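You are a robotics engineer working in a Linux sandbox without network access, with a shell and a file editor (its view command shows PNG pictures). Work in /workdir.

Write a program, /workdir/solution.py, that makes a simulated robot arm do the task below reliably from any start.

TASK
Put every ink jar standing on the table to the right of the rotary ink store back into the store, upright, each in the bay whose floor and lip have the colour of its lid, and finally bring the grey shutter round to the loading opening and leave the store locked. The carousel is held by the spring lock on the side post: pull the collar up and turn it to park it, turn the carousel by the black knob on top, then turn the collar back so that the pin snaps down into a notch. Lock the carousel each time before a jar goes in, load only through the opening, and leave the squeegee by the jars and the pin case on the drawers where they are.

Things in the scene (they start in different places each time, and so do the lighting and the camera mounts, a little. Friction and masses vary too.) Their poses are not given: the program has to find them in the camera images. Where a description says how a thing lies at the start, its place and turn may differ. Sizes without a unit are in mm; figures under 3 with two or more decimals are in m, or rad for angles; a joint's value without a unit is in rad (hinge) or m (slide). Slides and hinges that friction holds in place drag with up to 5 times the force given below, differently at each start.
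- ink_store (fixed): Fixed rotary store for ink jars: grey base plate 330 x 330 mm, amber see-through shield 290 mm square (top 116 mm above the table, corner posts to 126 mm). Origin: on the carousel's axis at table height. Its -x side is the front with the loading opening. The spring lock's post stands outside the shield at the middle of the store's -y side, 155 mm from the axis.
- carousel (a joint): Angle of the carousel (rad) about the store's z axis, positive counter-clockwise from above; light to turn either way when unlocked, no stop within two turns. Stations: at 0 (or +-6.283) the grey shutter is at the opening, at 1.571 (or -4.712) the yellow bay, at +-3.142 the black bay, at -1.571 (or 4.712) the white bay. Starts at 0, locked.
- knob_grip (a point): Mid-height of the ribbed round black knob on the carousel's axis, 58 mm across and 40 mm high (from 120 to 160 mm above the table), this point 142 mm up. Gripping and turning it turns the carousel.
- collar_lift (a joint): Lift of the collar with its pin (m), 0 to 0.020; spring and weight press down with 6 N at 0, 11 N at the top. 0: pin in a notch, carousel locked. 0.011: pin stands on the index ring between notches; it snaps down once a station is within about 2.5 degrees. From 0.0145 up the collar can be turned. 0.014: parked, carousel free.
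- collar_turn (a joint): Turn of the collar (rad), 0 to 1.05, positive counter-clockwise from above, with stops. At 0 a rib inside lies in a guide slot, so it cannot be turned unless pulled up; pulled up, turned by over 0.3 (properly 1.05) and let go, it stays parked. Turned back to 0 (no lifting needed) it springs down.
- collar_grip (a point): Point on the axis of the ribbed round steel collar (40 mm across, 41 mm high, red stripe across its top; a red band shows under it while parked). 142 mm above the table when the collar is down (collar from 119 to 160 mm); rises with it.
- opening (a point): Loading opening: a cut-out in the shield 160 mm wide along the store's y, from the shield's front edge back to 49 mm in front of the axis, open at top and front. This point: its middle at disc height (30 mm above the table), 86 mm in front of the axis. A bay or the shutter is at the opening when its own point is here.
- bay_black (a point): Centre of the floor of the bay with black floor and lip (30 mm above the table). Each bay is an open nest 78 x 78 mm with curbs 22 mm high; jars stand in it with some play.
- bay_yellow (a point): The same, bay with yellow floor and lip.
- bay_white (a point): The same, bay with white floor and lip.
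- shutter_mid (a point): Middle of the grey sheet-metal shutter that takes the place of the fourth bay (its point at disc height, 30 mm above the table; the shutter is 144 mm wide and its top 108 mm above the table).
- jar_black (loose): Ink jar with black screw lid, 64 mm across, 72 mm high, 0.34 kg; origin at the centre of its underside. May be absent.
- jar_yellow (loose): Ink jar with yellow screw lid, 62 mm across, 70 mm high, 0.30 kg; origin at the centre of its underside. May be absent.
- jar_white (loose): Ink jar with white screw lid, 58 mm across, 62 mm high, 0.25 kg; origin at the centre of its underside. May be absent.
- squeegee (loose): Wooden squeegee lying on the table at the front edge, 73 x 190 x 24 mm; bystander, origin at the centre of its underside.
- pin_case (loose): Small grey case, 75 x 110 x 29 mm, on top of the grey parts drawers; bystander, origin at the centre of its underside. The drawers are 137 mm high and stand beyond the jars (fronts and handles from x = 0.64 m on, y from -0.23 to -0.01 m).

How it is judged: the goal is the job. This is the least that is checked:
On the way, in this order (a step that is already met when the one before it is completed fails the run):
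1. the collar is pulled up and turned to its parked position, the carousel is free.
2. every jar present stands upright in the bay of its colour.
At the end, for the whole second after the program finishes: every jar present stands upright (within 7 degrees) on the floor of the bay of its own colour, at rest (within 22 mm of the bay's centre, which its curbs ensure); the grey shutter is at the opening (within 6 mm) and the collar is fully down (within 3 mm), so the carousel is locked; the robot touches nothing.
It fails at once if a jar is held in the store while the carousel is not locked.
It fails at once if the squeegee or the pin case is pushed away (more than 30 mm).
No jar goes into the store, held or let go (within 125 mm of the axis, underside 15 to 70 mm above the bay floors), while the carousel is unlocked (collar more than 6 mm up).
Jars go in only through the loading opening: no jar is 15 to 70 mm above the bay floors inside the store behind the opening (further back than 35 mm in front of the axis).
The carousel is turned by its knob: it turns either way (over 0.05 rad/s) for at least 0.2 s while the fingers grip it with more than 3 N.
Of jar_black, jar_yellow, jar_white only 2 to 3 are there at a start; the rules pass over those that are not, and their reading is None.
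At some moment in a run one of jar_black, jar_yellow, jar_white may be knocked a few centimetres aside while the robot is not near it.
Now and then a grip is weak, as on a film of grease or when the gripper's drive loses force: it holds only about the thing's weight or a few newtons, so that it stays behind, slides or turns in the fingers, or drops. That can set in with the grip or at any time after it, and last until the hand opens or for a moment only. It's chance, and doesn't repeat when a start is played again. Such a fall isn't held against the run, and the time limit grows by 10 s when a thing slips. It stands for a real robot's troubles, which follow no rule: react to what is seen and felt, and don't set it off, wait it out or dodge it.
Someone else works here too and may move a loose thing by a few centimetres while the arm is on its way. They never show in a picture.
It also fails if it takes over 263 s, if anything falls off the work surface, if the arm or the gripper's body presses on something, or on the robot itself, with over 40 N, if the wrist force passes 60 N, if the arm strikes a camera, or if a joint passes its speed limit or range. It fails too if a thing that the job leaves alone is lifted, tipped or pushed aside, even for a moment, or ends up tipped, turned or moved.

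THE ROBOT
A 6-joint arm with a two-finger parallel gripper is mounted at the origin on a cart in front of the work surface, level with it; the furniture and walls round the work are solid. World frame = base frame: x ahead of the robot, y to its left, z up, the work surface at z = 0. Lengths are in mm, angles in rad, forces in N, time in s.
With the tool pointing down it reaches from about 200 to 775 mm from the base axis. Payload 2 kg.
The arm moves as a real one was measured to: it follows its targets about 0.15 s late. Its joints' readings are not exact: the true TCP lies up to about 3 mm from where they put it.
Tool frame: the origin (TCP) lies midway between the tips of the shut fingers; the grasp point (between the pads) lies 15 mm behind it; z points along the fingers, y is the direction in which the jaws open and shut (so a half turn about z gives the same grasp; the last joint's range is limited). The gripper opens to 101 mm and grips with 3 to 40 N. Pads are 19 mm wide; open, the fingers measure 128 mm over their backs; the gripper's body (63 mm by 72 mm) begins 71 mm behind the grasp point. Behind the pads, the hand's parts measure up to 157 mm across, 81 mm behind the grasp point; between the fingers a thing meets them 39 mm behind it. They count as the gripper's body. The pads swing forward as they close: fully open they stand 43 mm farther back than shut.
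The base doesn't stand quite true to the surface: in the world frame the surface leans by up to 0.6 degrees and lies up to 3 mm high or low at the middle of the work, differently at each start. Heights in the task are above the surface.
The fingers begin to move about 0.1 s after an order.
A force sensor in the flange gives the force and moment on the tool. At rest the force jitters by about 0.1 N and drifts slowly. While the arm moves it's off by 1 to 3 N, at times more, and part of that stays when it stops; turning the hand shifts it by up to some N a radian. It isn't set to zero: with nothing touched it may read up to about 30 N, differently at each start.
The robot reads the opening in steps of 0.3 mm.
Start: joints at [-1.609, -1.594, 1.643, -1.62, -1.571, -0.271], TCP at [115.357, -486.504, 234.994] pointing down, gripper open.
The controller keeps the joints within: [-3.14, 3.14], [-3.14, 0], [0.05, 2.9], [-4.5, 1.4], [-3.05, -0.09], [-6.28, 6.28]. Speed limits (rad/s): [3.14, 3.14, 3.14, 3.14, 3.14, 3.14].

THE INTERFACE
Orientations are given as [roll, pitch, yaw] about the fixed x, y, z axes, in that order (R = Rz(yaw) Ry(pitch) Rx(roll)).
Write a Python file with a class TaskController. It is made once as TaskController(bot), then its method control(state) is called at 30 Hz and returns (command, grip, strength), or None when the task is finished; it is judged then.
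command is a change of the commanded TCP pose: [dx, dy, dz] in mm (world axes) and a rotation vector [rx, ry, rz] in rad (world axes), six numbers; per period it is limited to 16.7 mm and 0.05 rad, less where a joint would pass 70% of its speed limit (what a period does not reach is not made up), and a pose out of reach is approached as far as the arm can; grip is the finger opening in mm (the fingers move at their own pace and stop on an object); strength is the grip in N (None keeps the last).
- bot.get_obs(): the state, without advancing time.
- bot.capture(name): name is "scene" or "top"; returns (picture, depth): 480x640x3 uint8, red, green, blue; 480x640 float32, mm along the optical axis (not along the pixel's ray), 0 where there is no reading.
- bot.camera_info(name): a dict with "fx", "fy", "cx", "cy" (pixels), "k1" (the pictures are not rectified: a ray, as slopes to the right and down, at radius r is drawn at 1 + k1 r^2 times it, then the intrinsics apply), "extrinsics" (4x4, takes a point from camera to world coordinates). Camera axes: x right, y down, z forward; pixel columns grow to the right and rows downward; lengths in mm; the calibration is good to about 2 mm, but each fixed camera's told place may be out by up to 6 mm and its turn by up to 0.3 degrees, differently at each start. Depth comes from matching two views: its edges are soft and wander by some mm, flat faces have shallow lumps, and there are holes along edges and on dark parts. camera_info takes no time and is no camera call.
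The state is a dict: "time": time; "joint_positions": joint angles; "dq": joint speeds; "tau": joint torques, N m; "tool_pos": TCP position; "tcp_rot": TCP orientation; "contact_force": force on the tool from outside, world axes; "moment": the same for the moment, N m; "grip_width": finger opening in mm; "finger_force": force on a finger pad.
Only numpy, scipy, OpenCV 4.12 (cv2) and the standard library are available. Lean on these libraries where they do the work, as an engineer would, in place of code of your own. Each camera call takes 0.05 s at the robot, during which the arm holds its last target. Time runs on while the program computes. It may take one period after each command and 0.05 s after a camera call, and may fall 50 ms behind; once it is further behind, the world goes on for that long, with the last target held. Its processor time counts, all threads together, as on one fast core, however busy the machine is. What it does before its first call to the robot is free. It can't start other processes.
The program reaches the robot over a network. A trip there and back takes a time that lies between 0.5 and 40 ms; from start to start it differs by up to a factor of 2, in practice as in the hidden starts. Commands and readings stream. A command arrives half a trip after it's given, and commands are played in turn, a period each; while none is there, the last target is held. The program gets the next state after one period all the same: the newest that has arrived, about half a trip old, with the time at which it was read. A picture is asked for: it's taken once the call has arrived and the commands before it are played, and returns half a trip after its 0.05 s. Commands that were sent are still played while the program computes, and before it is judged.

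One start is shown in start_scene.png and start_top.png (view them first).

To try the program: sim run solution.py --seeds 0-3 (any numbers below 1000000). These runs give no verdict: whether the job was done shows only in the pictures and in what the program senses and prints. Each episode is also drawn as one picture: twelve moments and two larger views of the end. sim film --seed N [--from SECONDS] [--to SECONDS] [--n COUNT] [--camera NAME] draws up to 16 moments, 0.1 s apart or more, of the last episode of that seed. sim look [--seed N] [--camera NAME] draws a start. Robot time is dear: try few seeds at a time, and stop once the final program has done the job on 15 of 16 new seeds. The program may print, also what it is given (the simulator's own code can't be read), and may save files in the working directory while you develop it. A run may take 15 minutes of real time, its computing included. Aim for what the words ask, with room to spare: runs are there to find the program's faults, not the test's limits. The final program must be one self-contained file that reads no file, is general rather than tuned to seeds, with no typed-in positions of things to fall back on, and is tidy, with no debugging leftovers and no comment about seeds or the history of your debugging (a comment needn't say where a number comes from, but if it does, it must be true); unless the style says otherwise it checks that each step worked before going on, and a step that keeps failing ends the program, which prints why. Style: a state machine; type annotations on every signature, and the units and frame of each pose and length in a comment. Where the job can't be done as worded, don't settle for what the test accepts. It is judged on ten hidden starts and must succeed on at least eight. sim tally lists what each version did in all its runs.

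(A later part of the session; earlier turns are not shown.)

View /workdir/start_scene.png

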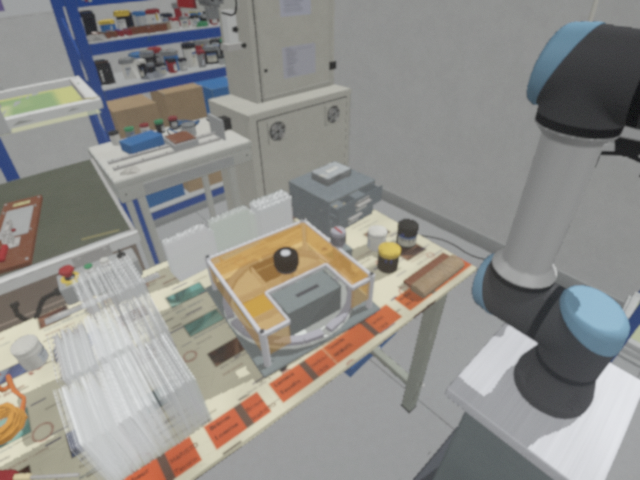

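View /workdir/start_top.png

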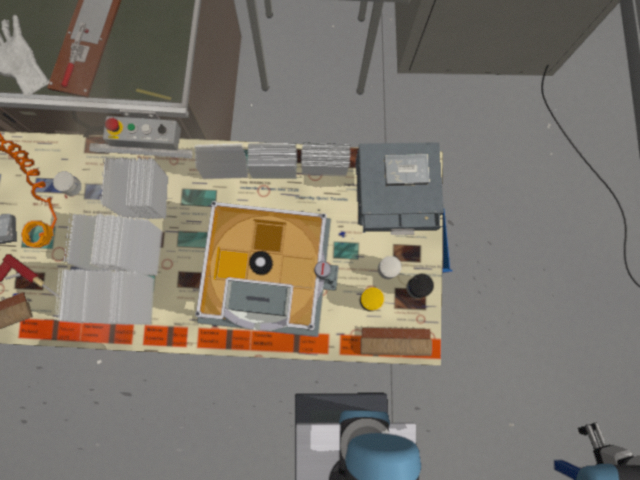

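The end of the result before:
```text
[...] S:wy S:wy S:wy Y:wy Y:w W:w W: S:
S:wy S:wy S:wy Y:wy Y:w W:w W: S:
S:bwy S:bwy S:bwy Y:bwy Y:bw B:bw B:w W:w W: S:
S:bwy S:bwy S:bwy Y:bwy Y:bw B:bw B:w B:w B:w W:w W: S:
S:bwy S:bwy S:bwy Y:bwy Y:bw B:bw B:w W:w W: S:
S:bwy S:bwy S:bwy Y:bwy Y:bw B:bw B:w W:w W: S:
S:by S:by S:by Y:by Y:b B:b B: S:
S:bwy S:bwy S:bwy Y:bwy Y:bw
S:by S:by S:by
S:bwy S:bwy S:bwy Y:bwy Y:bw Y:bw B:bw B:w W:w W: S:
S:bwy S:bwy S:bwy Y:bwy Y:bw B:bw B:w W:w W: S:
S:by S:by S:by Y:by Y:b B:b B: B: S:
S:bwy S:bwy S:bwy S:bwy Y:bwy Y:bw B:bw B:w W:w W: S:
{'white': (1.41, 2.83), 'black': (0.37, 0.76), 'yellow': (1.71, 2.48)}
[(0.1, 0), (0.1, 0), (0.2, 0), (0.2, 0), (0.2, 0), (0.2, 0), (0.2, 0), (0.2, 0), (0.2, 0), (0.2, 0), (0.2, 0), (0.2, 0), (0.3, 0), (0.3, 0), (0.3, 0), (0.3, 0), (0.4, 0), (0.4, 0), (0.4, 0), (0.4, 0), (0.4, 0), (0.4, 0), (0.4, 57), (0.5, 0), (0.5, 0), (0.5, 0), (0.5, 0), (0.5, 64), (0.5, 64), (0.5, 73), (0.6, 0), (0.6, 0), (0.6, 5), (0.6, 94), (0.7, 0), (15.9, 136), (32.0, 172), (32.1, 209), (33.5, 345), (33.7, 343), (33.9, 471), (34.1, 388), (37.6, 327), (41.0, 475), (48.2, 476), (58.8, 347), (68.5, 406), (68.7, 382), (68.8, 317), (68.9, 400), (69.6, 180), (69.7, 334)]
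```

```bash
cd /workdir; sed -i '/print("misfit"/d;/print("in opening"/d;/print("landed"/d;/print("stood"/d' solution.py; grep -n 'print(' solution.py; awk 'length>100{print FILENAME": "FNR": "length}' solution.py; sed -n 1,420p solution.py
```

```bash
cd /workdir; sed -n '421,$p' solution.py
```

```text
625:            print("Done: the jars are in their bays and the store is shut and locked.")
627:            print(f"Giving up in {state.name}: {reason}")
634:        print(f"{self.arm.state['time']:.1f} s: {trouble}")
"""Put the ink jars back into the rotary store and leave it shut and locked.

Units and frames: lengths in mm, angles in rad, forces in N, moments in N m, time in s.
  world frame  the robot's base frame
  table frame  world x and y, with z the height above the (slightly leaning) table
  store frame  origin on the carousel's axis, x towards the back, y away from the lock post
A pose is [x, y, z, yaw, tilt] of the TCP. At yaw 0 the jaws shut along y. At tilt 0 the tool
points down; tilt swings it about the jaws' line, at yaw 0 towards x.
"""
from __future__ import annotations

from collections import Counter, deque
from dataclasses import dataclass
from enum import Enum, auto
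from typing import Any, Callable, Generator, Optional

import cv2
import numpy as np
from scipy import ndimage, optimize
from scipy.spatial.transform import Rotation

Array = np.ndarray
Motion = Generator[None, None, bool]  # yields once per period; returns whether it went through
Guard = Callable[[], bool]            # true when a motion has to stop

PERIOD = 1 / 30  # s

# The store; heights in mm above the table, other lengths in mm in the store frame.
SHIELD_TOP, SHIELD_HALF = 116.0, 145.0
KNOB_TOP, KNOB_DIAMETER = 160.0, 58.0
COLLAR_TOP, COLLAR_DIAMETER, COLLAR_Y = 160.0, 40.0, -155.0
COLLAR_PULL = 17.5  # mm of lift: between the least that lets it turn (14.5) and the stop (20)
COLLAR_TURN = 1.05  # rad from stop to stop
BAY_X, BAY_FLOOR, CURB_TOP = -86.0, 30.0, 52.0
OPENING_BACK = -49.0
ENTRY_X = BAY_X - 4.0       # a jar comes down here, away from the opening's back edge
STAND_SPOT = (15.0, 102.0)  # x, y of a free place on the shield for standing a jar up
STAND_TILT = 1.36           # rad by which a lying jar is swung up
SHUTTER = "shutter"
STATIONS = {SHUTTER: 0.0, "yellow": np.pi / 2, "black": np.pi, "white": 3 * np.pi / 2}  # rad

# The jars: (diameter, height) in mm.
JAR_SIZES = {"yellow": (62.0, 70.0), "black": (64.0, 72.0), "white": (58.0, 62.0)}
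OUTLINE_Z = 55.0  # mm; from above the side wall shows too, so a jar's outline lies below its lid
# Weights of red, green and blue by which a jar's lid scores higher than its foot.
LID_WEIGHTS = {"yellow": (1, 1, -2), "black": (-1, -1, -1), "white": (1, 1, 1)}

# The hand; TCP heights in mm above the table.
OPEN = 101.0                         # mm between the pads
PALM = 54.0                          # mm behind the TCP
TRAVEL_Z = 195.0                     # the open hand clears everything on the table
HIGH_Z = 210.0                       # a held jar clears the knob and the collar
KNOB_Z, COLLAR_Z = 120.0, 126.0      # grip heights (collar down)
LOOKOUT = np.array([330.0, -270.0])  # table frame, mm: the arm hides nothing from the cameras
REACH = 775.0                        # mm from the base axis
YAW_LIMIT = 4.0                      # rad, keeps the last joint well inside its range
SENSOR_ARM = 0.33                    # m from the force sensor to the pads
TOUCH_GRIP, JAR_GRIP, FIRM_GRIP = 8.0, 16.0, 40.0  # N
MAX_TRIES = 4                        # failures of one step before the program gives up


class State(Enum):
    FIND_TABLE = auto()
    FIND_STORE = auto()
    TOUCH_KNOB = auto()
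    SURVEY = auto()
    UNLOCK = auto()
    TURN = auto()
    LOCK = auto()
    SEEK_NOTCH = auto()
    PICK = auto()
    CARRY = auto()
    INSERT = auto()
    STAND_UP = auto()
    DONE = auto()


Step = Generator[None, None, State]  # yields once per period; returns the next state


class GiveUp(Exception):
    """The job can't go on; the message says why."""


def heading(yaw: float) -> Array:
    """Unit vector in the x-y plane at the angle yaw (rad) from x."""
    return np.array([np.cos(yaw), np.sin(yaw)])


def wrap(angle: float, period: float = 2 * np.pi) -> float:
    """The equivalent of angle (rad) that is nearest to zero."""
    return (angle + period / 2) % period - period / 2


def in_axes(xy: Array, origin: Array, yaw: float) -> Array:
    """Points xy (mm) in the axes that stand at origin (mm), turned by yaw (rad)."""
    return (xy - origin) @ np.column_stack([heading(yaw), heading(yaw + np.pi / 2)])


# ---------------------------------------------------------------------------- seeing

@dataclass
class Store:
    axis: Array    # x, y of the knob; table frame, mm
    collar: Array  # x, y of the collar; table frame, mm
    yaw: float     # turn of the store frame about z, rad

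    def point(self, x: float, y: float) -> Array:
        """Store frame to table frame, mm."""
        return self.axis + x * heading(self.yaw) + y * heading(self.yaw + np.pi / 2)


@dataclass
class Jar:
    colour: str
    xy: Array    # its middle; table frame, mm
    base: float  # height of what it rests on above the table, mm
    lying: Optional[float] = None  # if on its side: direction from foot to lid; table frame, rad

    @property
    def diameter(self) -> float:
        """In mm."""
        return JAR_SIZES[self.colour][0]

    @property
    def height(self) -> float:
        """In mm."""
        return JAR_SIZES[self.colour][1]

    @property
    def in_opening(self) -> bool:
        return 0 < self.base < SHIELD_TOP

    @property
    def grip(self) -> float:
        """TCP height over the base for gripping it, mm.

        Standing, the pads hold the upper 30 mm and stay clear of a bay's curbs. Lying, they
        reach as far below its axis as the palm allows.
        """
        return self.height / 2 - 7 if self.lying is None else self.diameter - PALM + 4


@dataclass
class View:
    """A picture with the place of each pixel in the table frame (mm; NaN without depth)."""
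    rgb: Array
    xy: Array
    z: Array

    def radius(self, centre: Array) -> Array:
        """Each pixel's distance (mm) from the upright line through centre (table frame, mm)."""
        return np.hypot(self.xy[..., 0] - centre[0], self.xy[..., 1] - centre[1])

    def in_reach(self) -> Array:
        """Mask of what lies ahead of the robot's cart and within the arm's reach."""
        return (self.xy[..., 0] > 280) & (self.radius(np.zeros(2)) < REACH)


class Camera:
    """A fixed camera, levelled on the table and shifted to agree with the arm."""

    def __init__(self, bot: Any, name: str) -> None:
        self.bot, self.name = bot, name
        info = bot.camera_info(name)
        matrix = np.array([[info["fx"], 0, info["cx"]], [0, info["fy"], info["cy"]], [0, 0, 1]])
        pixels = np.dstack(np.meshgrid(np.arange(640.0), np.arange(480.0))).reshape(-1, 1, 2)
        slopes = cv2.undistortPoints(pixels, matrix, np.array([info["k1"], 0.0, 0.0, 0.0]))
        pose = np.asarray(info["extrinsics"])
        # World frame: the camera's place (mm), and each pixel's ray per mm of depth.
        self.origin = pose[:3, 3].copy()
        self.rays = np.dstack([slopes.reshape(480, 640, 2), np.ones((480, 640))]) @ pose[:3, :3].T
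        self.depth_scale = 1.0
        self.black_limit = 0.0  # brightest green value of a black thing, set from the first view

    def level(self) -> tuple[Array, Array]:
        """Go over to the table frame. Returns the table's middle (world, mm) and its slopes."""
        view = self.look()
        table = view.in_reach() & (np.abs(view.z) < 25)
        if table.sum() < 2000:
            raise GiveUp(f"the {self.name} camera doesn't show the table")
        xy, z = view.xy[table], view.z[table]
        middle = xy.mean(axis=0)
        design = np.column_stack([xy - middle, np.ones(len(z))])
        plane = np.array([0, 0, np.median(z)])
        for tolerance in (12, 8, 6, 6):
            inliers = np.abs(design @ plane - z) < tolerance
            plane = np.linalg.lstsq(design[inliers], z[inliers], rcond=None)[0]
        self.origin[2] -= (self.origin[:2] - middle) @ plane[:2]
        self.rays[..., 2] -= self.rays[..., :2] @ plane[:2]
        self.depth_scale = self.origin[2] / (self.origin[2] - plane[2])
        return middle, plane[:2]

    def look(self, frames: int = 2) -> View:
        """The mean of some frames."""
        pictures, depths = zip(*(self.bot.capture(self.name) for _ in range(frames)))
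        count = np.count_nonzero(depths, axis=0)
        depth = np.sum(depths, axis=0) / np.where(count > 0, count, np.nan) * self.depth_scale
        points = self.origin + self.rays * depth[..., None]
        return View(np.mean(pictures, axis=0, dtype=np.float32), points[..., :2], points[..., 2])

    def on_level(self, mask: Array, z: float) -> Array:
        """Where the masked pixels' rays meet the height z; x, y in the table frame, mm."""
        rays = self.rays[mask]
        return self.origin[:2] + rays[:, :2] * ((z - self.origin[2]) / rays[:, 2:])


def find_knob_and_collar(camera: Camera, view: View) -> Optional[tuple[Array, Array]]:
    """Rough x, y (table frame, mm) of the two round tops that stand out over the shield."""
    raised = view.in_reach() & (view.z > 148) & (view.z < 175)
    labels, count = ndimage.label(ndimage.binary_opening(raised))
    sizes = np.bincount(labels.ravel())
    tops = [camera.on_level(labels == i, KNOB_TOP).mean(axis=0)
            for i in range(1, count + 1) if 60 < sizes[i] < 700]
    for knob in tops:
        radius = view.radius(knob)
        around = view.z[(radius > 45) & (radius < 120)]
        if around.size == 0 or np.mean(np.abs(around - SHIELD_TOP) < 12) < 0.75:
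            continue
        for collar in tops:
            if abs(np.linalg.norm(knob - collar) + COLLAR_Y) < 15:
                return knob, collar
    return None


def find_stripe(camera: Camera, view: View, collar: Array, top: float) -> tuple[Array, float]:
    """Middle (table frame, mm) and direction (rad) of the red stripe on the collar.

    collar is the collar's x, y and top the height of its top face (table frame, mm).
    """
    redness = view.rgb @ np.array([1.0, -2.0, 1.0])
    face = (view.radius(collar) < 26) & (np.abs(view.z - top) < 12)
    face = ndimage.binary_dilation(face, iterations=2)
    if face.any():
        redness -= np.median(redness[face])
    stripe = face & (redness > max(0.4 * redness[face].max(initial=0), 5))
    if stripe.sum() < 4:
        raise GiveUp("the collar's red stripe can't be seen")
    xy, weights = camera.on_level(stripe, top), redness[stripe]
    along = np.linalg.eigh(np.cov(xy.T, aweights=weights))[1][:, 1]
    return np.average(xy, axis=0, weights=weights), float(np.arctan2(along[1], along[0]))


def locate_store(camera: Camera, view: View) -> Optional[Store]:
    """The store from above, by the bright cap of the knob and the stripe of the collar."""
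    rough = find_knob_and_collar(camera, view)
    if rough is None:
        return None
    grey = view.rgb.mean(axis=-1)
    face = ndimage.binary_fill_holes((view.radius(rough[0]) < 20) & (view.z > 145))
    cap = face & (grey > np.mean(np.percentile(grey[face], [10, 90])))
    axis = camera.on_level(cap, KNOB_TOP).mean(axis=0)
    collar, _ = find_stripe(camera, view, rough[1], COLLAR_TOP)
    dx, dy = axis - collar
    return Store(axis, collar, float(np.arctan2(-dx, dy)))


def collar_top(view: View, collar: Array) -> float:
    """Apparent height (mm) of the top of the collar that stands at collar (table frame, mm)."""
    points = view.z[(view.radius(collar) < 25) & (view.z > 140) & (view.z < 190)]
    if points.size < 30:
        raise GiveUp("the collar can't be seen")
    return float(np.percentile(points, 80))


def black_limit(view: View, store: Store) -> float:
    """The brightness that parts lit black from white in shadow, by the knob and the table."""
    green, radius = view.rgb[..., 1], view.radius(store.axis)
    knob = np.median(green[(radius > 15) & (radius < 25) & (view.z > KNOB_TOP - 8)])
    table = np.percentile(green[view.in_reach() & (np.abs(view.z) < 6)], 75)
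    return float(knob + 0.24 * (table - knob))


def colour_of(camera: Camera, view: View, mask: Array) -> str:
    """Which of the three colours the masked pixels have."""
    red, green, blue = np.median(view.rgb[mask], axis=0)
    if min(red, green) > 1.8 * blue:
        return "yellow"
    return "white" if green > camera.black_limit else "black"


def fit_rim(camera: Camera, view: View, jar: Jar) -> Array:
    """The jar's axis (table frame, mm), refined by the colour edge round its lid."""
    near = view.radius(jar.xy) < 60
    rows, columns = np.nonzero(near)
    # Over so small a patch, the lid's plane maps to the picture by an affine map.
    plane = np.column_stack([camera.on_level(near, jar.base + jar.height), np.ones(rows.size)])
    to_pixels = np.linalg.lstsq(plane, np.column_stack([columns, rows]), rcond=None)[0]
    steps = np.arange(-6, 6.1, 0.5)
    shifts = np.dstack(np.meshgrid(steps, steps)).reshape(-1, 2)
    spokes = heading(np.linspace(0, 2 * np.pi, 48, endpoint=False)).T

    def ring(radius: float) -> Array:
        xy = jar.xy + shifts[:, None] + radius * spokes
        pixels = (xy @ to_pixels[:2] + to_pixels[2]).astype(np.float32)
        return cv2.remap(view.rgb, pixels, None, cv2.INTER_CUBIC)

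    lid = np.median(view.rgb[view.radius(jar.xy) < 18], axis=0)
    inside, outside = (np.linalg.norm(ring(jar.diameter / 2 + offset) - lid, axis=-1)
                       for offset in (-4.0, 1.0))
    contrast = np.mean((outside - inside) / (outside + inside + 30), axis=1)
    return jar.xy + shifts[np.argmax(contrast)]


def fit_cylinder(points: Array, jar: Jar) -> tuple[float, Jar]:
    """Fit the jar, standing or lying, to points (table frame, mm): the misfit and the jar."""
    standing = jar.lying is None

    def distances(pose: Array) -> Array:
        axis = np.array([0, 0, 1.0]) if standing else np.append(heading(pose[2]), 0)
        offsets = points - [*pose[:2], jar.base + (jar.height if standing else jar.diameter) / 2]
        along = np.abs(offsets @ axis) - jar.height / 2
        across = np.linalg.norm(np.cross(offsets, axis), axis=1) - jar.diameter / 2
        return (np.hypot(np.maximum(along, 0), np.maximum(across, 0))
                + np.minimum(np.maximum(along, across), 0))

    start = jar.xy if standing else np.append(jar.xy, jar.lying)
    fit = optimize.least_squares(distances, start, loss="cauchy", f_scale=3, max_nfev=15)
    return fit.cost, Jar(jar.colour, fit.x[:2], jar.base, None if standing else fit.x[2])


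def as_lying(views: tuple[View, View], jar: Jar, colour: str) -> Optional[Jar]:
    """The jar of this colour on its side, if that fits clearly better than jar does.

    views are from above and from the side.
    """
    masks = [(view.radius(jar.xy) < 50) & (view.z > jar.base + 30) & (view.z < jar.base + 80)
             for view in views]
    points = np.vstack([np.column_stack([view.xy[mask], view.z[mask]])
                        for view, mask in zip(views, masks)])
    misfit, best = min((fit_cylinder(points, Jar(colour, jar.xy, jar.base, direction))
                        for direction in np.arange(4) * np.pi / 4), key=lambda fit: fit[0])
    if misfit > 0.85 * fit_cylinder(points, jar)[0]:
        return None
    # The lid is at the end towards which the colour grows more like a lid's.
    along, across = np.moveaxis(in_axes(views[0].xy, best.xy, best.lying), -1, 0)
    crest = masks[0] & (np.abs(along) < best.height / 2 - 3) & (np.abs(across) < 24)
    if np.cov(along[crest], views[0].rgb[crest] @ LID_WEIGHTS[colour])[0, 1] < 0:
        best.lying += np.pi
    best.lying = wrap(best.lying)
    return best


def find_jars(camera: Camera, view: View, area: Array, base: float) -> list[Jar]:
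    """Jars within the mask area on a level base mm above the table, taken to be standing."""
    lids = area & (view.z > base + 42) & (view.z < base + 85)
    lids = ndimage.binary_fill_holes(ndimage.binary_closing(lids))
    inset = ndimage.distance_transform_edt(lids)  # pixels
    jars = []
    while inset.max() > 6.5:
        pixels = np.nonzero(lids)
        peak = np.argmax(inset[pixels])
        xy = camera.on_level(lids, base + OUTLINE_Z)
        centre = xy[peak]
        for _ in range(4):
            centre = xy[np.linalg.norm(xy - centre, axis=1) < 37].mean(axis=0)
        used = (np.linalg.norm(xy - centre, axis=1) < 37) | (np.arange(len(xy)) == peak)
        inset[pixels[0][used], pixels[1][used]] = 0
        radius = view.radius(centre)
        lid, around = lids & (radius < 18), view.z[(radius > 42) & (radius < 55)]
        if lid.any() and np.mean(around < base + 35) > 0.55:
            jar = Jar(colour_of(camera, view, lid), centre, base)
            jar.xy = fit_rim(camera, view, jar)
            jars.append(jar)
    return jars


def has_moved(before: View, after: View, jar: Jar) -> bool:
    """Whether anything at the height of the jar has changed at or beside it."""
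    hand = ndimage.binary_dilation((after.z > jar.base + 88) & ~(before.z > jar.base + 88),
                                   iterations=3)
    near = np.zeros_like(hand)
    for view in (before, after):
        near |= (view.radius(jar.xy) < 60) & (view.z > jar.base + 30) & (view.z < jar.base + 80)
    changed = near & ~hand & (np.abs(after.z - before.z) > 8)
    return ndimage.binary_opening(changed).sum() > 15


def freest_yaw(view: View, jar: Jar, preferred: float, spread: float) -> tuple[float, float]:
    """The hand's best yaw within spread of preferred (rad) for gripping the jar, and the room
    (mm) that it then has from whatever stands round the jar.
    """
    radius = view.radius(jar.xy)
    own = jar.diameter / 2 + (14 if jar.lying is None else 22)
    obstacles = ndimage.binary_opening((radius > own) & (radius < 130) & (view.z > jar.base + 35))
    # Half extent (mm) of the open hand across and along the jaws, at each obstacle's height.
    tall = view.z[obstacles] > jar.base + jar.grip + 62
    extent = np.where(tall[:, None], [32.0, 80.0], [12.0, 64.0])

    def room(yaw: float) -> float:
        beyond = np.abs(in_axes(view.xy[obstacles], jar.xy, yaw)) - extent
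        gaps = np.linalg.norm(np.maximum(beyond, 0), axis=1) + np.minimum(beyond.max(axis=1), 0)
        return float(gaps.min(initial=25.0))

    best = max(preferred + np.linspace(-spread, spread, 37),
               key=lambda yaw: room(yaw) - 2 * abs(yaw - preferred))
    return best, room(best)


def station_at_opening(camera: Camera, view: View, store: Store) -> str:
    """The shutter, or the colour of the bay, that the view from above shows in the opening."""
    local = in_axes(view.xy, store.point(BAY_X, 0), store.yaw)
    middle = np.linalg.norm(local, axis=-1) < 18
    beside = (np.abs(local[..., 0]) < 15) & (np.abs(np.abs(local[..., 1]) - 56) < 8)
    if middle.sum() < 20 or beside.sum() < 20:
        raise GiveUp("the opening can't be seen")
    return SHUTTER if np.percentile(view.z[beside], 25) > 90 else colour_of(camera, view, middle)


# ---------------------------------------------------------------------------- moving

class Arm:
    """The commanded pose and grip, and the motions that change them period by period."""

    def __init__(self, state: dict) -> None:
        self.state = state
        # World poses (mm, rad): where the robot is to go, and where it has been sent so far.
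        self.target = self.sent = np.array([*state["tool_pos"], state["tcp_rot"][2], 0.0])
        self.width, self.strength = OPEN, TOUCH_GRIP
        self.middle, self.slopes = np.zeros(2), np.zeros(2)  # the table's plane; world, mm
```

```text

    def command(self) -> tuple[list[float], float, float]:
        """This period's order to the robot."""
        new, old = (Rotation.from_euler("xyz", [np.pi, -tilt, yaw])
                    for *_, yaw, tilt in (self.target, self.sent))
        change = [*(self.target - self.sent)[:3], *(new * old.inv()).as_rotvec()]
        self.sent = self.target
        return change, self.width, self.strength

    def table_z(self, xy: Array) -> float:
        """World z (mm) of the table at xy (mm)."""
        return float((xy - self.middle) @ self.slopes)

    @property
    def yaw(self) -> float:
        """Commanded yaw, rad."""
        return float(self.target[3])

    @property
    def z(self) -> float:
        """Commanded TCP height above the table, mm."""
        return self.target[2] - self.table_z(self.target[:2])

    @property
    def measured_z(self) -> float:
        """Measured TCP height above the table, mm."""
        return self.state["tool_pos"][2] - self.table_z(self.state["tool_pos"][:2])

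    def force(self) -> Array:
        """Force on the pads, with the sensor's bias; world axes, N.

        The side forces are taken from the moments, which are much quieter.
        """
        mx, my, _ = self.state["moment"]
        return np.array([-my / SENSOR_ARM, mx / SENSOR_ARM, self.state["contact_force"][2]])

    def guard(self, side: float = np.inf, vertical: float = np.inf) -> Guard:
        """A guard against a change from now in the side force or the vertical force (N)."""
        zero = self.force()

        def tripped() -> bool:
            fx, fy, fz = self.force() - zero
            return np.hypot(fx, fy) > side or abs(fz) > vertical

        return tripped

    def twist_guard(self, jump: float) -> Guard:
        """A guard against a step (N m) in the moment about z; drift and spikes pass it."""
        recent: deque[float] = deque(maxlen=16)

        def tripped() -> bool:
            recent.append(self.state["moment"][2])
            samples = list(recent)
            return abs(np.median(samples[-5:]) - np.median(samples[:5])) > jump

        return tripped

    def wait(self, seconds: float) -> Motion:
        for _ in range(round(seconds / PERIOD)):
            yield
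        return True

    def move(self, xy: Optional[Array] = None, z: Optional[float] = None,
             yaw: Optional[float] = None, tilt: Optional[float] = None,
             speed: float = 330.0, spin: float = 1.1, stop: Optional[Guard] = None) -> Motion:
        """Go straight to a pose in the table frame (mm, rad); what isn't given is kept.

        speed (mm/s) and spin (rad/s) are peak values. Returns False if stop cut it short.
        """
        xy = self.target[:2] if xy is None else xy
        goal = np.array([*xy, (self.z if z is None else z) + self.table_z(xy),
                         self.yaw if yaw is None else yaw,
                         self.target[4] if tilt is None else tilt])
        way = goal - self.target
        cruise = max(np.linalg.norm(way[:3]) / speed, np.linalg.norm(way[3:]) / spin)  # s
        ramp = min(0.3, np.sqrt(0.3 * cruise))  # s
        shares = np.convolve(np.ones(int(cruise / PERIOD) + 1), np.ones(int(ramp / PERIOD) + 1))
        for share in shares / shares.sum():
            if stop is not None and stop():
                return False
            self.target = self.target + share * way
            yield
        return True

    def feel(self, stop: Guard, speed: float, xy: Optional[Array] = None,
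             z: Optional[float] = None) -> Motion:
        """Like move, but watch stop until the arm has caught up. Returns whether it tripped."""
        if (yield from self.move(xy, z, speed=speed, stop=stop)):
            for _ in range(8):
                if stop():
                    break
                yield
            else:
                return False
        return True

    def lower(self, z: float, overrun: float = 0.0) -> Motion:
        """Go down to z (mm above the table), the last of the way slowly, and up to overrun (mm)
        further. Returns whether something was met; the hand then rests lightly on it.
        """
        met = self.guard(side=8, vertical=5)
        if (yield from self.move(z=z + 8, speed=28, stop=met)):
            if not (yield from self.feel(met, 11, z=z - overrun)):
                return False
        yield from self.move(z=self.measured_z, speed=60)
        return True

    def travel(self, xy: Array, yaw: Optional[float] = None) -> Motion:
        """Take the open hand over everything to xy and yaw (table frame; mm, rad), and rest."""
        if self.z < TRAVEL_Z - 1:
            yield from self.move(z=TRAVEL_Z)
        yield from self.move(xy, TRAVEL_Z, yaw)
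        yield from self.wait(0.35)
        # Whatever the controller left out of the commands shows as a lasting offset.
        offset = self.state["tool_pos"] - self.target[:3]
        if np.linalg.norm(offset) > 2:
            turn = wrap(self.state["tcp_rot"][2] - self.yaw)
            self.target = self.sent = self.target + [*offset, turn, 0.0]
            yield from self.move(xy, TRAVEL_Z, yaw)
        return True

    def yaw_before(self, turn: float) -> float:
        """The nearest yaw (rad) from which the hand can turn by turn (rad)."""
        return float(np.clip(self.yaw, -YAW_LIMIT - min(turn, 0), YAW_LIMIT - max(turn, 0)))

    def set_fingers(self, width: float, strength: float) -> Motion:
        """Order an opening (mm) and a grip (N) and wait until the fingers stand still."""
        self.width, self.strength = width, strength
        readings = []
        while len(readings) < 60 and (len(readings) < 9 or np.ptp(readings[-4:]) > 0.4):
            readings.append(self.state["grip_width"])
            yield
        return True

    def release(self) -> Motion:
        return (yield from self.set_fingers(OPEN, self.strength))

    def holds(self, diameter: float) -> bool:
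        """Whether the fingers are shut on something of this diameter (mm)."""
        return abs(self.state["grip_width"] - diameter) < 6

    def centre_on(self, diameter: float) -> Motion:
        """Shut lightly on a fixed upright cylinder (diameter in mm) and centre the jaws on it.

        Where only one pad touches, the spare opening tells how far off the hand is, and the
        side force in which direction.
        """
        zero = self.force()
        jaws = heading(self.yaw + np.pi / 2)
        yield from self.set_fingers(0.0, TOUCH_GRIP)
        for _ in range(3):
            spare = max(self.state["grip_width"] - diameter, 0.0)
            side = np.sign((self.force() - zero)[:2] @ jaws)
            error = (self.state["tool_pos"][:2] - self.target[:2]) @ jaws + side * spare / 2
            if abs(error) < 0.3 or abs(error) > 20:
                break
            yield from self.move(self.target[:2] + error * jaws, speed=30)
            yield from self.wait(0.3)
        return self.holds(diameter)


# ---------------------------------------------------------------------------- the job

class TaskController:
    """A state machine. SURVEY looks at the table and the store and decides what comes next."""

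    store: Store
    jar: Jar             # the jar that is being fetched
    pick_yaw: float      # the hand's yaw for gripping it; table frame, rad
    room: float          # round the open hand there, mm
    side_view: View      # the scene camera's picture from the last survey
    collar_down: float   # apparent height of the locked collar, mm

    def __init__(self, bot: Any) -> None:
        self.top, self.scene = Camera(bot, "top"), Camera(bot, "scene")
        self.arm = Arm(bot.get_obs())
        self.present: set[str] = set()  # colours of all jars that have been seen
        self.stored: set[str] = set()   # and of those that stand in their bays
        self.station = self.next_station = SHUTTER
        self.loading = False  # whether the jar for the bay at the opening is being fetched
        self.dropped = False  # whether that jar may have fallen over
        self.direction = 1.0  # sign of the carousel's last turn
        self.failures: Counter[str] = Counter()
        self.machine = self.run()

    def control(self, state: dict) -> Optional[tuple[list[float], float, float]]:
        self.arm.state = state
        try:
            next(self.machine)
        except StopIteration:
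            return None
        return self.arm.command()

    def run(self) -> Generator[None, None, None]:
        steps: dict[State, Callable[[], Step]] = {
            State.FIND_TABLE: self.find_table, State.FIND_STORE: self.find_store,
            State.TOUCH_KNOB: self.touch_knob, State.SURVEY: self.survey,
            State.UNLOCK: self.unlock, State.TURN: self.turn, State.LOCK: self.lock,
            State.SEEK_NOTCH: self.seek_notch, State.PICK: self.pick, State.CARRY: self.carry,
            State.INSERT: self.insert, State.STAND_UP: self.stand_up}
        state = State.FIND_TABLE
        try:
            while state is not State.DONE:
                state = yield from steps[state]()
            print("Done: the jars are in their bays and the store is shut and locked.")
        except GiveUp as reason:
            print(f"Giving up in {state.name}: {reason}")

    def retry(self, trouble: str, state: State) -> State:
        """Note that a step failed and go to state, unless the same keeps happening."""
        self.failures[trouble] += 1
        if self.failures[trouble] > MAX_TRIES:
            raise GiveUp(f"{trouble}, {self.failures[trouble]} times")
        print(f"{self.arm.state['time']:.1f} s: {trouble}")
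        return state

    def collar_lift(self) -> float:
        """How far the collar is up (mm), as the scene camera sees it."""
        return collar_top(self.scene.look(), self.store.collar) - self.collar_down

    def collar_turn(self) -> float:
        """How far the raised collar is turned (rad), as the scene camera sees it."""
        _, stripe = find_stripe(self.scene, self.scene.look(4), self.store.collar, COLLAR_TOP + 12)
        return wrap(stripe - self.store.yaw - COLLAR_TURN / 2, np.pi) + COLLAR_TURN / 2

    def grip_fixture(self, xy: Array, z: float, diameter: float, yaw: float) -> Motion:
        """Grip the knob or the collar lightly at a pose in the table frame (mm, rad).

        xy is corrected in place by what the fingers feel.
        """
        arm = self.arm
        if np.linalg.norm(arm.target[:2] - xy) > 1 or abs(arm.yaw - yaw) > 0.01:
            yield from arm.travel(xy, yaw)
        yield from arm.move(z=z, speed=150)
        yield from arm.wait(0.15)
        if not (yield from arm.centre_on(diameter)):
            return False
        xy[:] = arm.target[:2]
        return True

    def let_go(self) -> Motion:
        """Open the hand and take it straight up."""
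        yield from self.arm.release()
        return (yield from self.arm.travel(self.arm.target[:2]))

    # -- finding the store

    def find_table(self) -> Step:
        yield
        self.arm.middle, self.arm.slopes = self.top.level()
        self.scene.level()
        return State.FIND_STORE

    def find_store(self) -> Step:
        """Find the store and the jars, and shift the scene camera to agree with the top one."""
        yield
        view = self.top.look()
        store = locate_store(self.top, view)
        if store is None:
            return self.retry("the store wasn't found", State.FIND_STORE)
        self.store, self.top.black_limit = store, black_limit(view, store)
        side = self.scene.look()
        collar_face = (side.radius(store.collar) < 55) & (side.z > COLLAR_TOP - 8)
        if collar_face.sum() < 20:
            return self.retry("the scene camera doesn't show the collar", State.FIND_STORE)
        self.scene.origin[:2] += store.collar - np.median(side.xy[collar_face], axis=0)
        self.collar_down = collar_top(self.scene.look(4), store.collar)
        if not self.plan(view):
            return self.retry("no jar was found", State.FIND_STORE)
        return State.TOUCH_KNOB

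    def touch_knob(self) -> Step:
        """Feel the knob in two directions and shift the cameras by what they were out."""
        arm, store = self.arm, self.store
        felt = store.axis.copy()
        for yaw in (store.yaw - np.pi / 2, store.yaw):
            gripped = yield from self.grip_fixture(felt, KNOB_Z, KNOB_DIAMETER, yaw)
            yield from arm.release()
            if not gripped:
                return self.retry("the knob wasn't felt where it was seen", State.TOUCH_KNOB)
        shift = felt - store.axis
        for place in (store.axis, store.collar, self.top.origin[:2], self.scene.origin[:2]):
            place += shift
        return State.UNLOCK

    # -- deciding

    def jars_outside(self, view: View) -> dict[str, Jar]:
        """The jars on the table to the right of the store, by colour.

        After a drop, the jar may also lie on its side or be on the shield.
        """
        store = self.store
        x, y = np.moveaxis(in_axes(view.xy, store.axis, store.yaw), -1, 0)
        jars = find_jars(self.top, view, view.in_reach() & (y < -SHIELD_HALF), 0.0)
        if self.dropped:
            shield = ((np.maximum(np.abs(x), np.abs(y)) < SHIELD_HALF + 30)
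                      & (view.radius(store.axis) > KNOB_DIAMETER / 2 + 5)
                      & (view.radius(store.collar) > COLLAR_DIAMETER / 2 + 5))
            jars += find_jars(self.top, view, shield, SHIELD_TOP)
            jars = [as_lying((view, self.side_view), jar, self.jar.colour) or jar for jar in jars]
        return {jar.colour: jar for jar in jars}

    def jar_in_opening(self, view: View) -> Optional[Jar]:
        """The jar that is being fetched, if it is in the opening, however it rests there."""
        x, y = np.moveaxis(in_axes(view.xy, self.store.axis, self.store.yaw), -1, 0)
        inside = (x > -SHIELD_HALF - 30) & (x < OPENING_BACK - 8) & (np.abs(y) < 42)
        body = ndimage.binary_opening(inside & (view.z > CURB_TOP + 20), iterations=2)
        if body.sum() < 150:
            return None
        jar = Jar(self.jar.colour, self.top.on_level(body, BAY_FLOOR + OUTLINE_Z).mean(axis=0),
                  BAY_FLOOR)
        lying = as_lying((view, self.side_view), jar, jar.colour) if self.dropped else None
        jar.base = np.median(view.z[body & (view.radius(jar.xy) < 20)]) - jar.height
        if lying is not None and abs(np.sin(lying.lying - self.store.yaw)) > 0.4:
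            raise GiveUp(f"the {jar.colour} jar lies across the opening, where it can't be gripped")
        return lying or jar

    def is_seated(self, jar: Jar) -> bool:
        """Whether a jar in the opening stands on the bay's floor, between its curbs."""
        off_centre = np.abs(in_axes(jar.xy, self.store.point(BAY_X, 0), self.store.yaw)).max()
        # Leaning on a curb raises the middle of the lid by only some 7 mm.
        highest = BAY_FLOOR + (5 if self.dropped else 10)
        return jar.lying is None and off_centre < 17 and BAY_FLOOR - 10 < jar.base < highest

    def plan(self, view: View) -> dict[str, Jar]:
        """Choose the next station from the view from above. Returns the jars to be fetched."""
        jars = self.jars_outside(view)
        jar = self.jar_in_opening(view) if self.loading else None
        if jar is not None and self.is_seated(jar):
            self.stored.add(jar.colour)
            self.loading = self.dropped = False
        elif jar is not None:
            jars[jar.colour] = jar
        self.present |= jars.keys()
        self.next_station = min(
            self.present - self.stored, default=SHUTTER,
            key=lambda bay: (STATIONS[bay] - STATIONS[self.station]) % (2 * np.pi))
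        return jars

    def survey(self) -> Step:
        """Look at everything with the arm out of the way, check the last steps and go on."""
        yield from self.arm.travel(LOOKOUT, float(np.clip(self.arm.yaw, -1.5, 1.5)))
        self.side_view, view = self.scene.look(), self.top.look()
        if collar_top(self.side_view, self.store.collar) - self.collar_down > 5:
            return self.retry("the collar isn't down", State.LOCK)
        if not self.loading:
            self.station = station_at_opening(self.top, view, self.store)
            if self.station != self.next_station:
                self.retry("the wrong station came to the opening", State.SURVEY)
        jars = self.plan(view)
        if self.station != self.next_station:
            return State.UNLOCK
        if self.station == SHUTTER:
            return State.DONE
        if self.station not in jars:
            return self.retry(f"the {self.station} jar can't be found", State.SURVEY)
        self.jar, self.loading = jars[self.station], True
        if self.jar.lying is not None:
            yaws = (self.jar.lying, 0.25)
        else:
            yaws = (self.store.yaw, 0.0 if self.jar.in_opening else np.pi / 2)
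        self.pick_yaw, self.room = freest_yaw(view, self.jar, *yaws)
        return State.PICK

    # -- working the store

    def unlock(self) -> Step:
        """Pull the collar up and turn it to park it."""
        arm, collar = self.arm, self.store.collar
        yield from arm.travel(collar, arm.yaw_before(COLLAR_TURN))
        lift = self.collar_lift()
        lift = lift if lift > 5 else 0.0
        if (yield from self.grip_fixture(collar, COLLAR_Z + lift, COLLAR_DIAMETER, arm.yaw)):
            overload = arm.guard(vertical=22)
            yield from arm.set_fingers(0.0, FIRM_GRIP)
            yield from arm.feel(overload, 10 if lift else 25, z=COLLAR_Z + COLLAR_PULL)
            yield from arm.move(yaw=arm.yaw + COLLAR_TURN, spin=0.9, stop=arm.twist_guard(0.8))
            yield from arm.wait(0.25)
        yield from self.let_go()
        if self.collar_lift() < 8 or self.collar_turn() < 0.6:
            return self.retry("the collar didn't park", State.UNLOCK)
        return State.TURN

    def turn(self) -> Step:
        """Turn the free carousel by its knob from the present station to the next."""
        arm = self.arm
        angle = wrap(STATIONS[self.next_station] - STATIONS[self.station])
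        self.direction = float(np.sign(angle))
        if not (yield from self.grip_fixture(self.store.axis.copy(), KNOB_Z, KNOB_DIAMETER,
                                             arm.yaw_before(angle))):
            yield from self.let_go()
            return self.retry("the knob wasn't gripped", State.TURN)
        yield from arm.set_fingers(0.0, FIRM_GRIP)
        turned = yield from arm.move(yaw=arm.yaw + angle, spin=0.9, stop=arm.twist_guard(1.2))
        yield from arm.wait(0.35)
        yield from arm.release()
        return State.LOCK if turned else self.retry("the carousel jammed", State.LOCK)

    def lock(self) -> Step:
        """Turn the collar back against its stop and let it spring down."""
        arm, collar = self.arm, self.store.collar
        back = -COLLAR_TURN - 0.1
        if (yield from self.grip_fixture(collar, COLLAR_Z + 12, COLLAR_DIAMETER,
                                         arm.yaw_before(back))):
            yield from arm.set_fingers(0.0, FIRM_GRIP * 0.6)  # the pads slip at the stop
            yield from arm.move(yaw=arm.yaw + back, spin=0.9)
            yield from arm.wait(0.25)
        yield from self.let_go()
        if self.collar_lift() < 5:
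            return State.SURVEY
        if self.collar_turn() > 0.2:
            return self.retry("the collar didn't turn back", State.LOCK)
        return self.retry("the pin stands on the index ring", State.SEEK_NOTCH)

    def seek_notch(self) -> Step:
        """With the pin on the ring, turn the carousel on slowly until the pin snaps in."""
        arm = self.arm
        sweep = self.direction * (np.pi / 2 + 0.1)
        if (yield from self.grip_fixture(self.store.axis.copy(), KNOB_Z, KNOB_DIAMETER,
                                         arm.yaw_before(sweep))):
            yield from arm.set_fingers(0.0, FIRM_GRIP)
            for turn in (-0.14 * self.direction, sweep):
                # The pin's drag on the ring builds up before the twist is watched.
                yield from arm.move(yaw=arm.yaw + np.sign(turn) * 0.06, spin=0.2)
                yield from arm.wait(0.1)
                if not (yield from arm.move(yaw=arm.yaw + turn, spin=0.25,
                                            stop=arm.twist_guard(0.6))):
                    break
        yield from self.let_go()
        yield from arm.travel(self.store.collar)
        if self.collar_lift() < 5:
            return State.SURVEY
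        return self.retry("no notch was found", State.LOCK)

    # -- moving a jar

    def is_weak(self) -> bool:
        """Whether the pads press on the jar with much less than was ordered."""
        return self.arm.state["finger_force"] < JAR_GRIP / 2

    def is_lost(self) -> bool:
        """Guard for carrying: whether the jar has left the hand. Tightens a grip that is weak."""
        if self.is_weak():
            self.arm.strength = FIRM_GRIP
        return not self.arm.holds(self.jar.diameter)

    def after_drop(self) -> Step:
        self.dropped = True
        yield from self.arm.release()
        return self.retry(f"the {self.jar.colour} jar slipped out", State.SURVEY)

    def pick(self) -> Step:
        """Grip the jar from above and lift it higher than the shield."""
        arm, jar = self.arm, self.jar
        yield from arm.move(jar.xy, yaw=self.pick_yaw)
        # At this height the tips of the open fingers are still above the lids.
        if self.room > 3:
            yield from arm.move(z=jar.base + 55, speed=220)
            yield from arm.wait(0.25)
        else:
            yield from arm.move(z=max(jar.base + 55, COLLAR_TOP - 25), speed=220)
            yield from arm.wait(0.3)
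            if (yield from arm.feel(arm.guard(side=8, vertical=5), 25, z=jar.base + 55)):
                return self.retry(f"the hand has no room by the {jar.colour} jar", State.SURVEY)
        if has_moved(self.side_view, self.scene.look(), jar):
            return self.retry(f"the {jar.colour} jar has moved", State.SURVEY)
        z = jar.base + jar.grip
        if (yield from arm.lower(z)) and arm.z > z + 8:
            return self.retry(f"the hand met something by the {jar.colour} jar", State.SURVEY)
        yield from arm.set_fingers(0.0, JAR_GRIP)
        if not arm.holds(jar.diameter) or self.is_weak():
            yield from arm.release()
            return self.retry(f"the {jar.colour} jar wasn't gripped firmly", State.SURVEY)
        lifted = SHIELD_TOP + 30 + jar.grip if jar.base < SHIELD_TOP else HIGH_Z
        if not (yield from arm.move(z=lifted, speed=180, stop=self.is_weak)):
            yield from arm.move(z=z + 10, speed=150, stop=lambda: not arm.holds(jar.diameter))
            if arm.holds(jar.diameter):
                yield from arm.lower(z)
            return (yield from self.after_drop())
        return State.STAND_UP if jar.in_opening or jar.lying is not None else State.CARRY

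    def carry(self) -> Step:
        """Take the jar round the front of the collar to above the opening."""
        arm, store = self.arm, self.store
        way = [store.point(ENTRY_X, 0)]
        if self.jar.base == 0:
            way.insert(0, store.point(ENTRY_X, -SHIELD_HALF - 85))
        for xy in way:
            if not (yield from arm.move(xy, yaw=store.yaw, speed=240, stop=self.is_lost)):
                return (yield from self.after_drop())
        return State.INSERT

    def insert(self) -> Step:
        """Lower the jar through the opening and set it down in the bay."""
        arm, jar, store = self.arm, self.jar, self.store
        # The fast part ends high enough for a jar that has slid to the tips of the fingers.
        yield from arm.move(z=CURB_TOP + 32 + jar.grip, speed=120, stop=self.is_lost)
        on_floor = BAY_FLOOR + jar.grip
        for x in (BAY_X - 1, BAY_X + 3):  # a jar stopped by the bay's lip is tried further back
            yield from arm.move(store.point(x, 0), arm.z + 2, speed=40)
            yield from arm.wait(0.25)
            if self.is_lost() or not (yield from arm.lower(on_floor, overrun=8)):
                return (yield from self.after_drop())
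            if arm.z < on_floor + 14:
                break
        self.dropped |= arm.z > on_floor + 8
        # Opened fully, a finger could brush the corner of the shutter beside the bay.
        yield from arm.set_fingers(jar.diameter + 16, JAR_GRIP)
        yield from arm.move(z=TRAVEL_Z)
        arm.width = OPEN
        return State.SURVEY

    def stand_up(self) -> Step:
        """Stand a fallen or leaning jar on the shield, from where it is then fetched anew."""
        arm, jar, store = self.arm, self.jar, self.store
        spot = store.point(*STAND_SPOT)
        if jar.lying is None:
            tilt, z = 0.0, SHIELD_TOP + jar.grip + 8
        else:
            # The jar is left just short of upright, so that the hand stays clear of the shield.
            tilt = STAND_TILT
            z = (SHIELD_TOP + jar.height / 2 * np.sin(tilt) + jar.grip * np.cos(tilt))
        arm.strength = FIRM_GRIP if tilt else JAR_GRIP
        for xy, yaw, swing in ((None, None, 0.0), (spot, store.yaw, 0.0), (spot, store.yaw, tilt)):
            if not (yield from arm.move(xy, HIGH_Z, yaw, swing, speed=240,
                                        spin=0.7 if swing else 1.1, stop=self.is_lost)):
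                break
        else:
            yield from arm.move(z=z + 25, speed=80)
            yield from arm.wait(0.2)
            yield from arm.lower(z, overrun=15)
        yield from arm.release()
        tilt = arm.target[4]
        yield from arm.move(arm.target[:2] - 50 * np.sin(tilt) * heading(arm.yaw),
                            arm.z + 50 * np.cos(tilt), speed=80)
        yield from arm.move(z=HIGH_Z + 20)
        yield from arm.move(tilt=0.0, spin=0.7)
        self.dropped = True
        return self.retry(f"the {jar.colour} jar had to be stood up", State.SURVEY)
```

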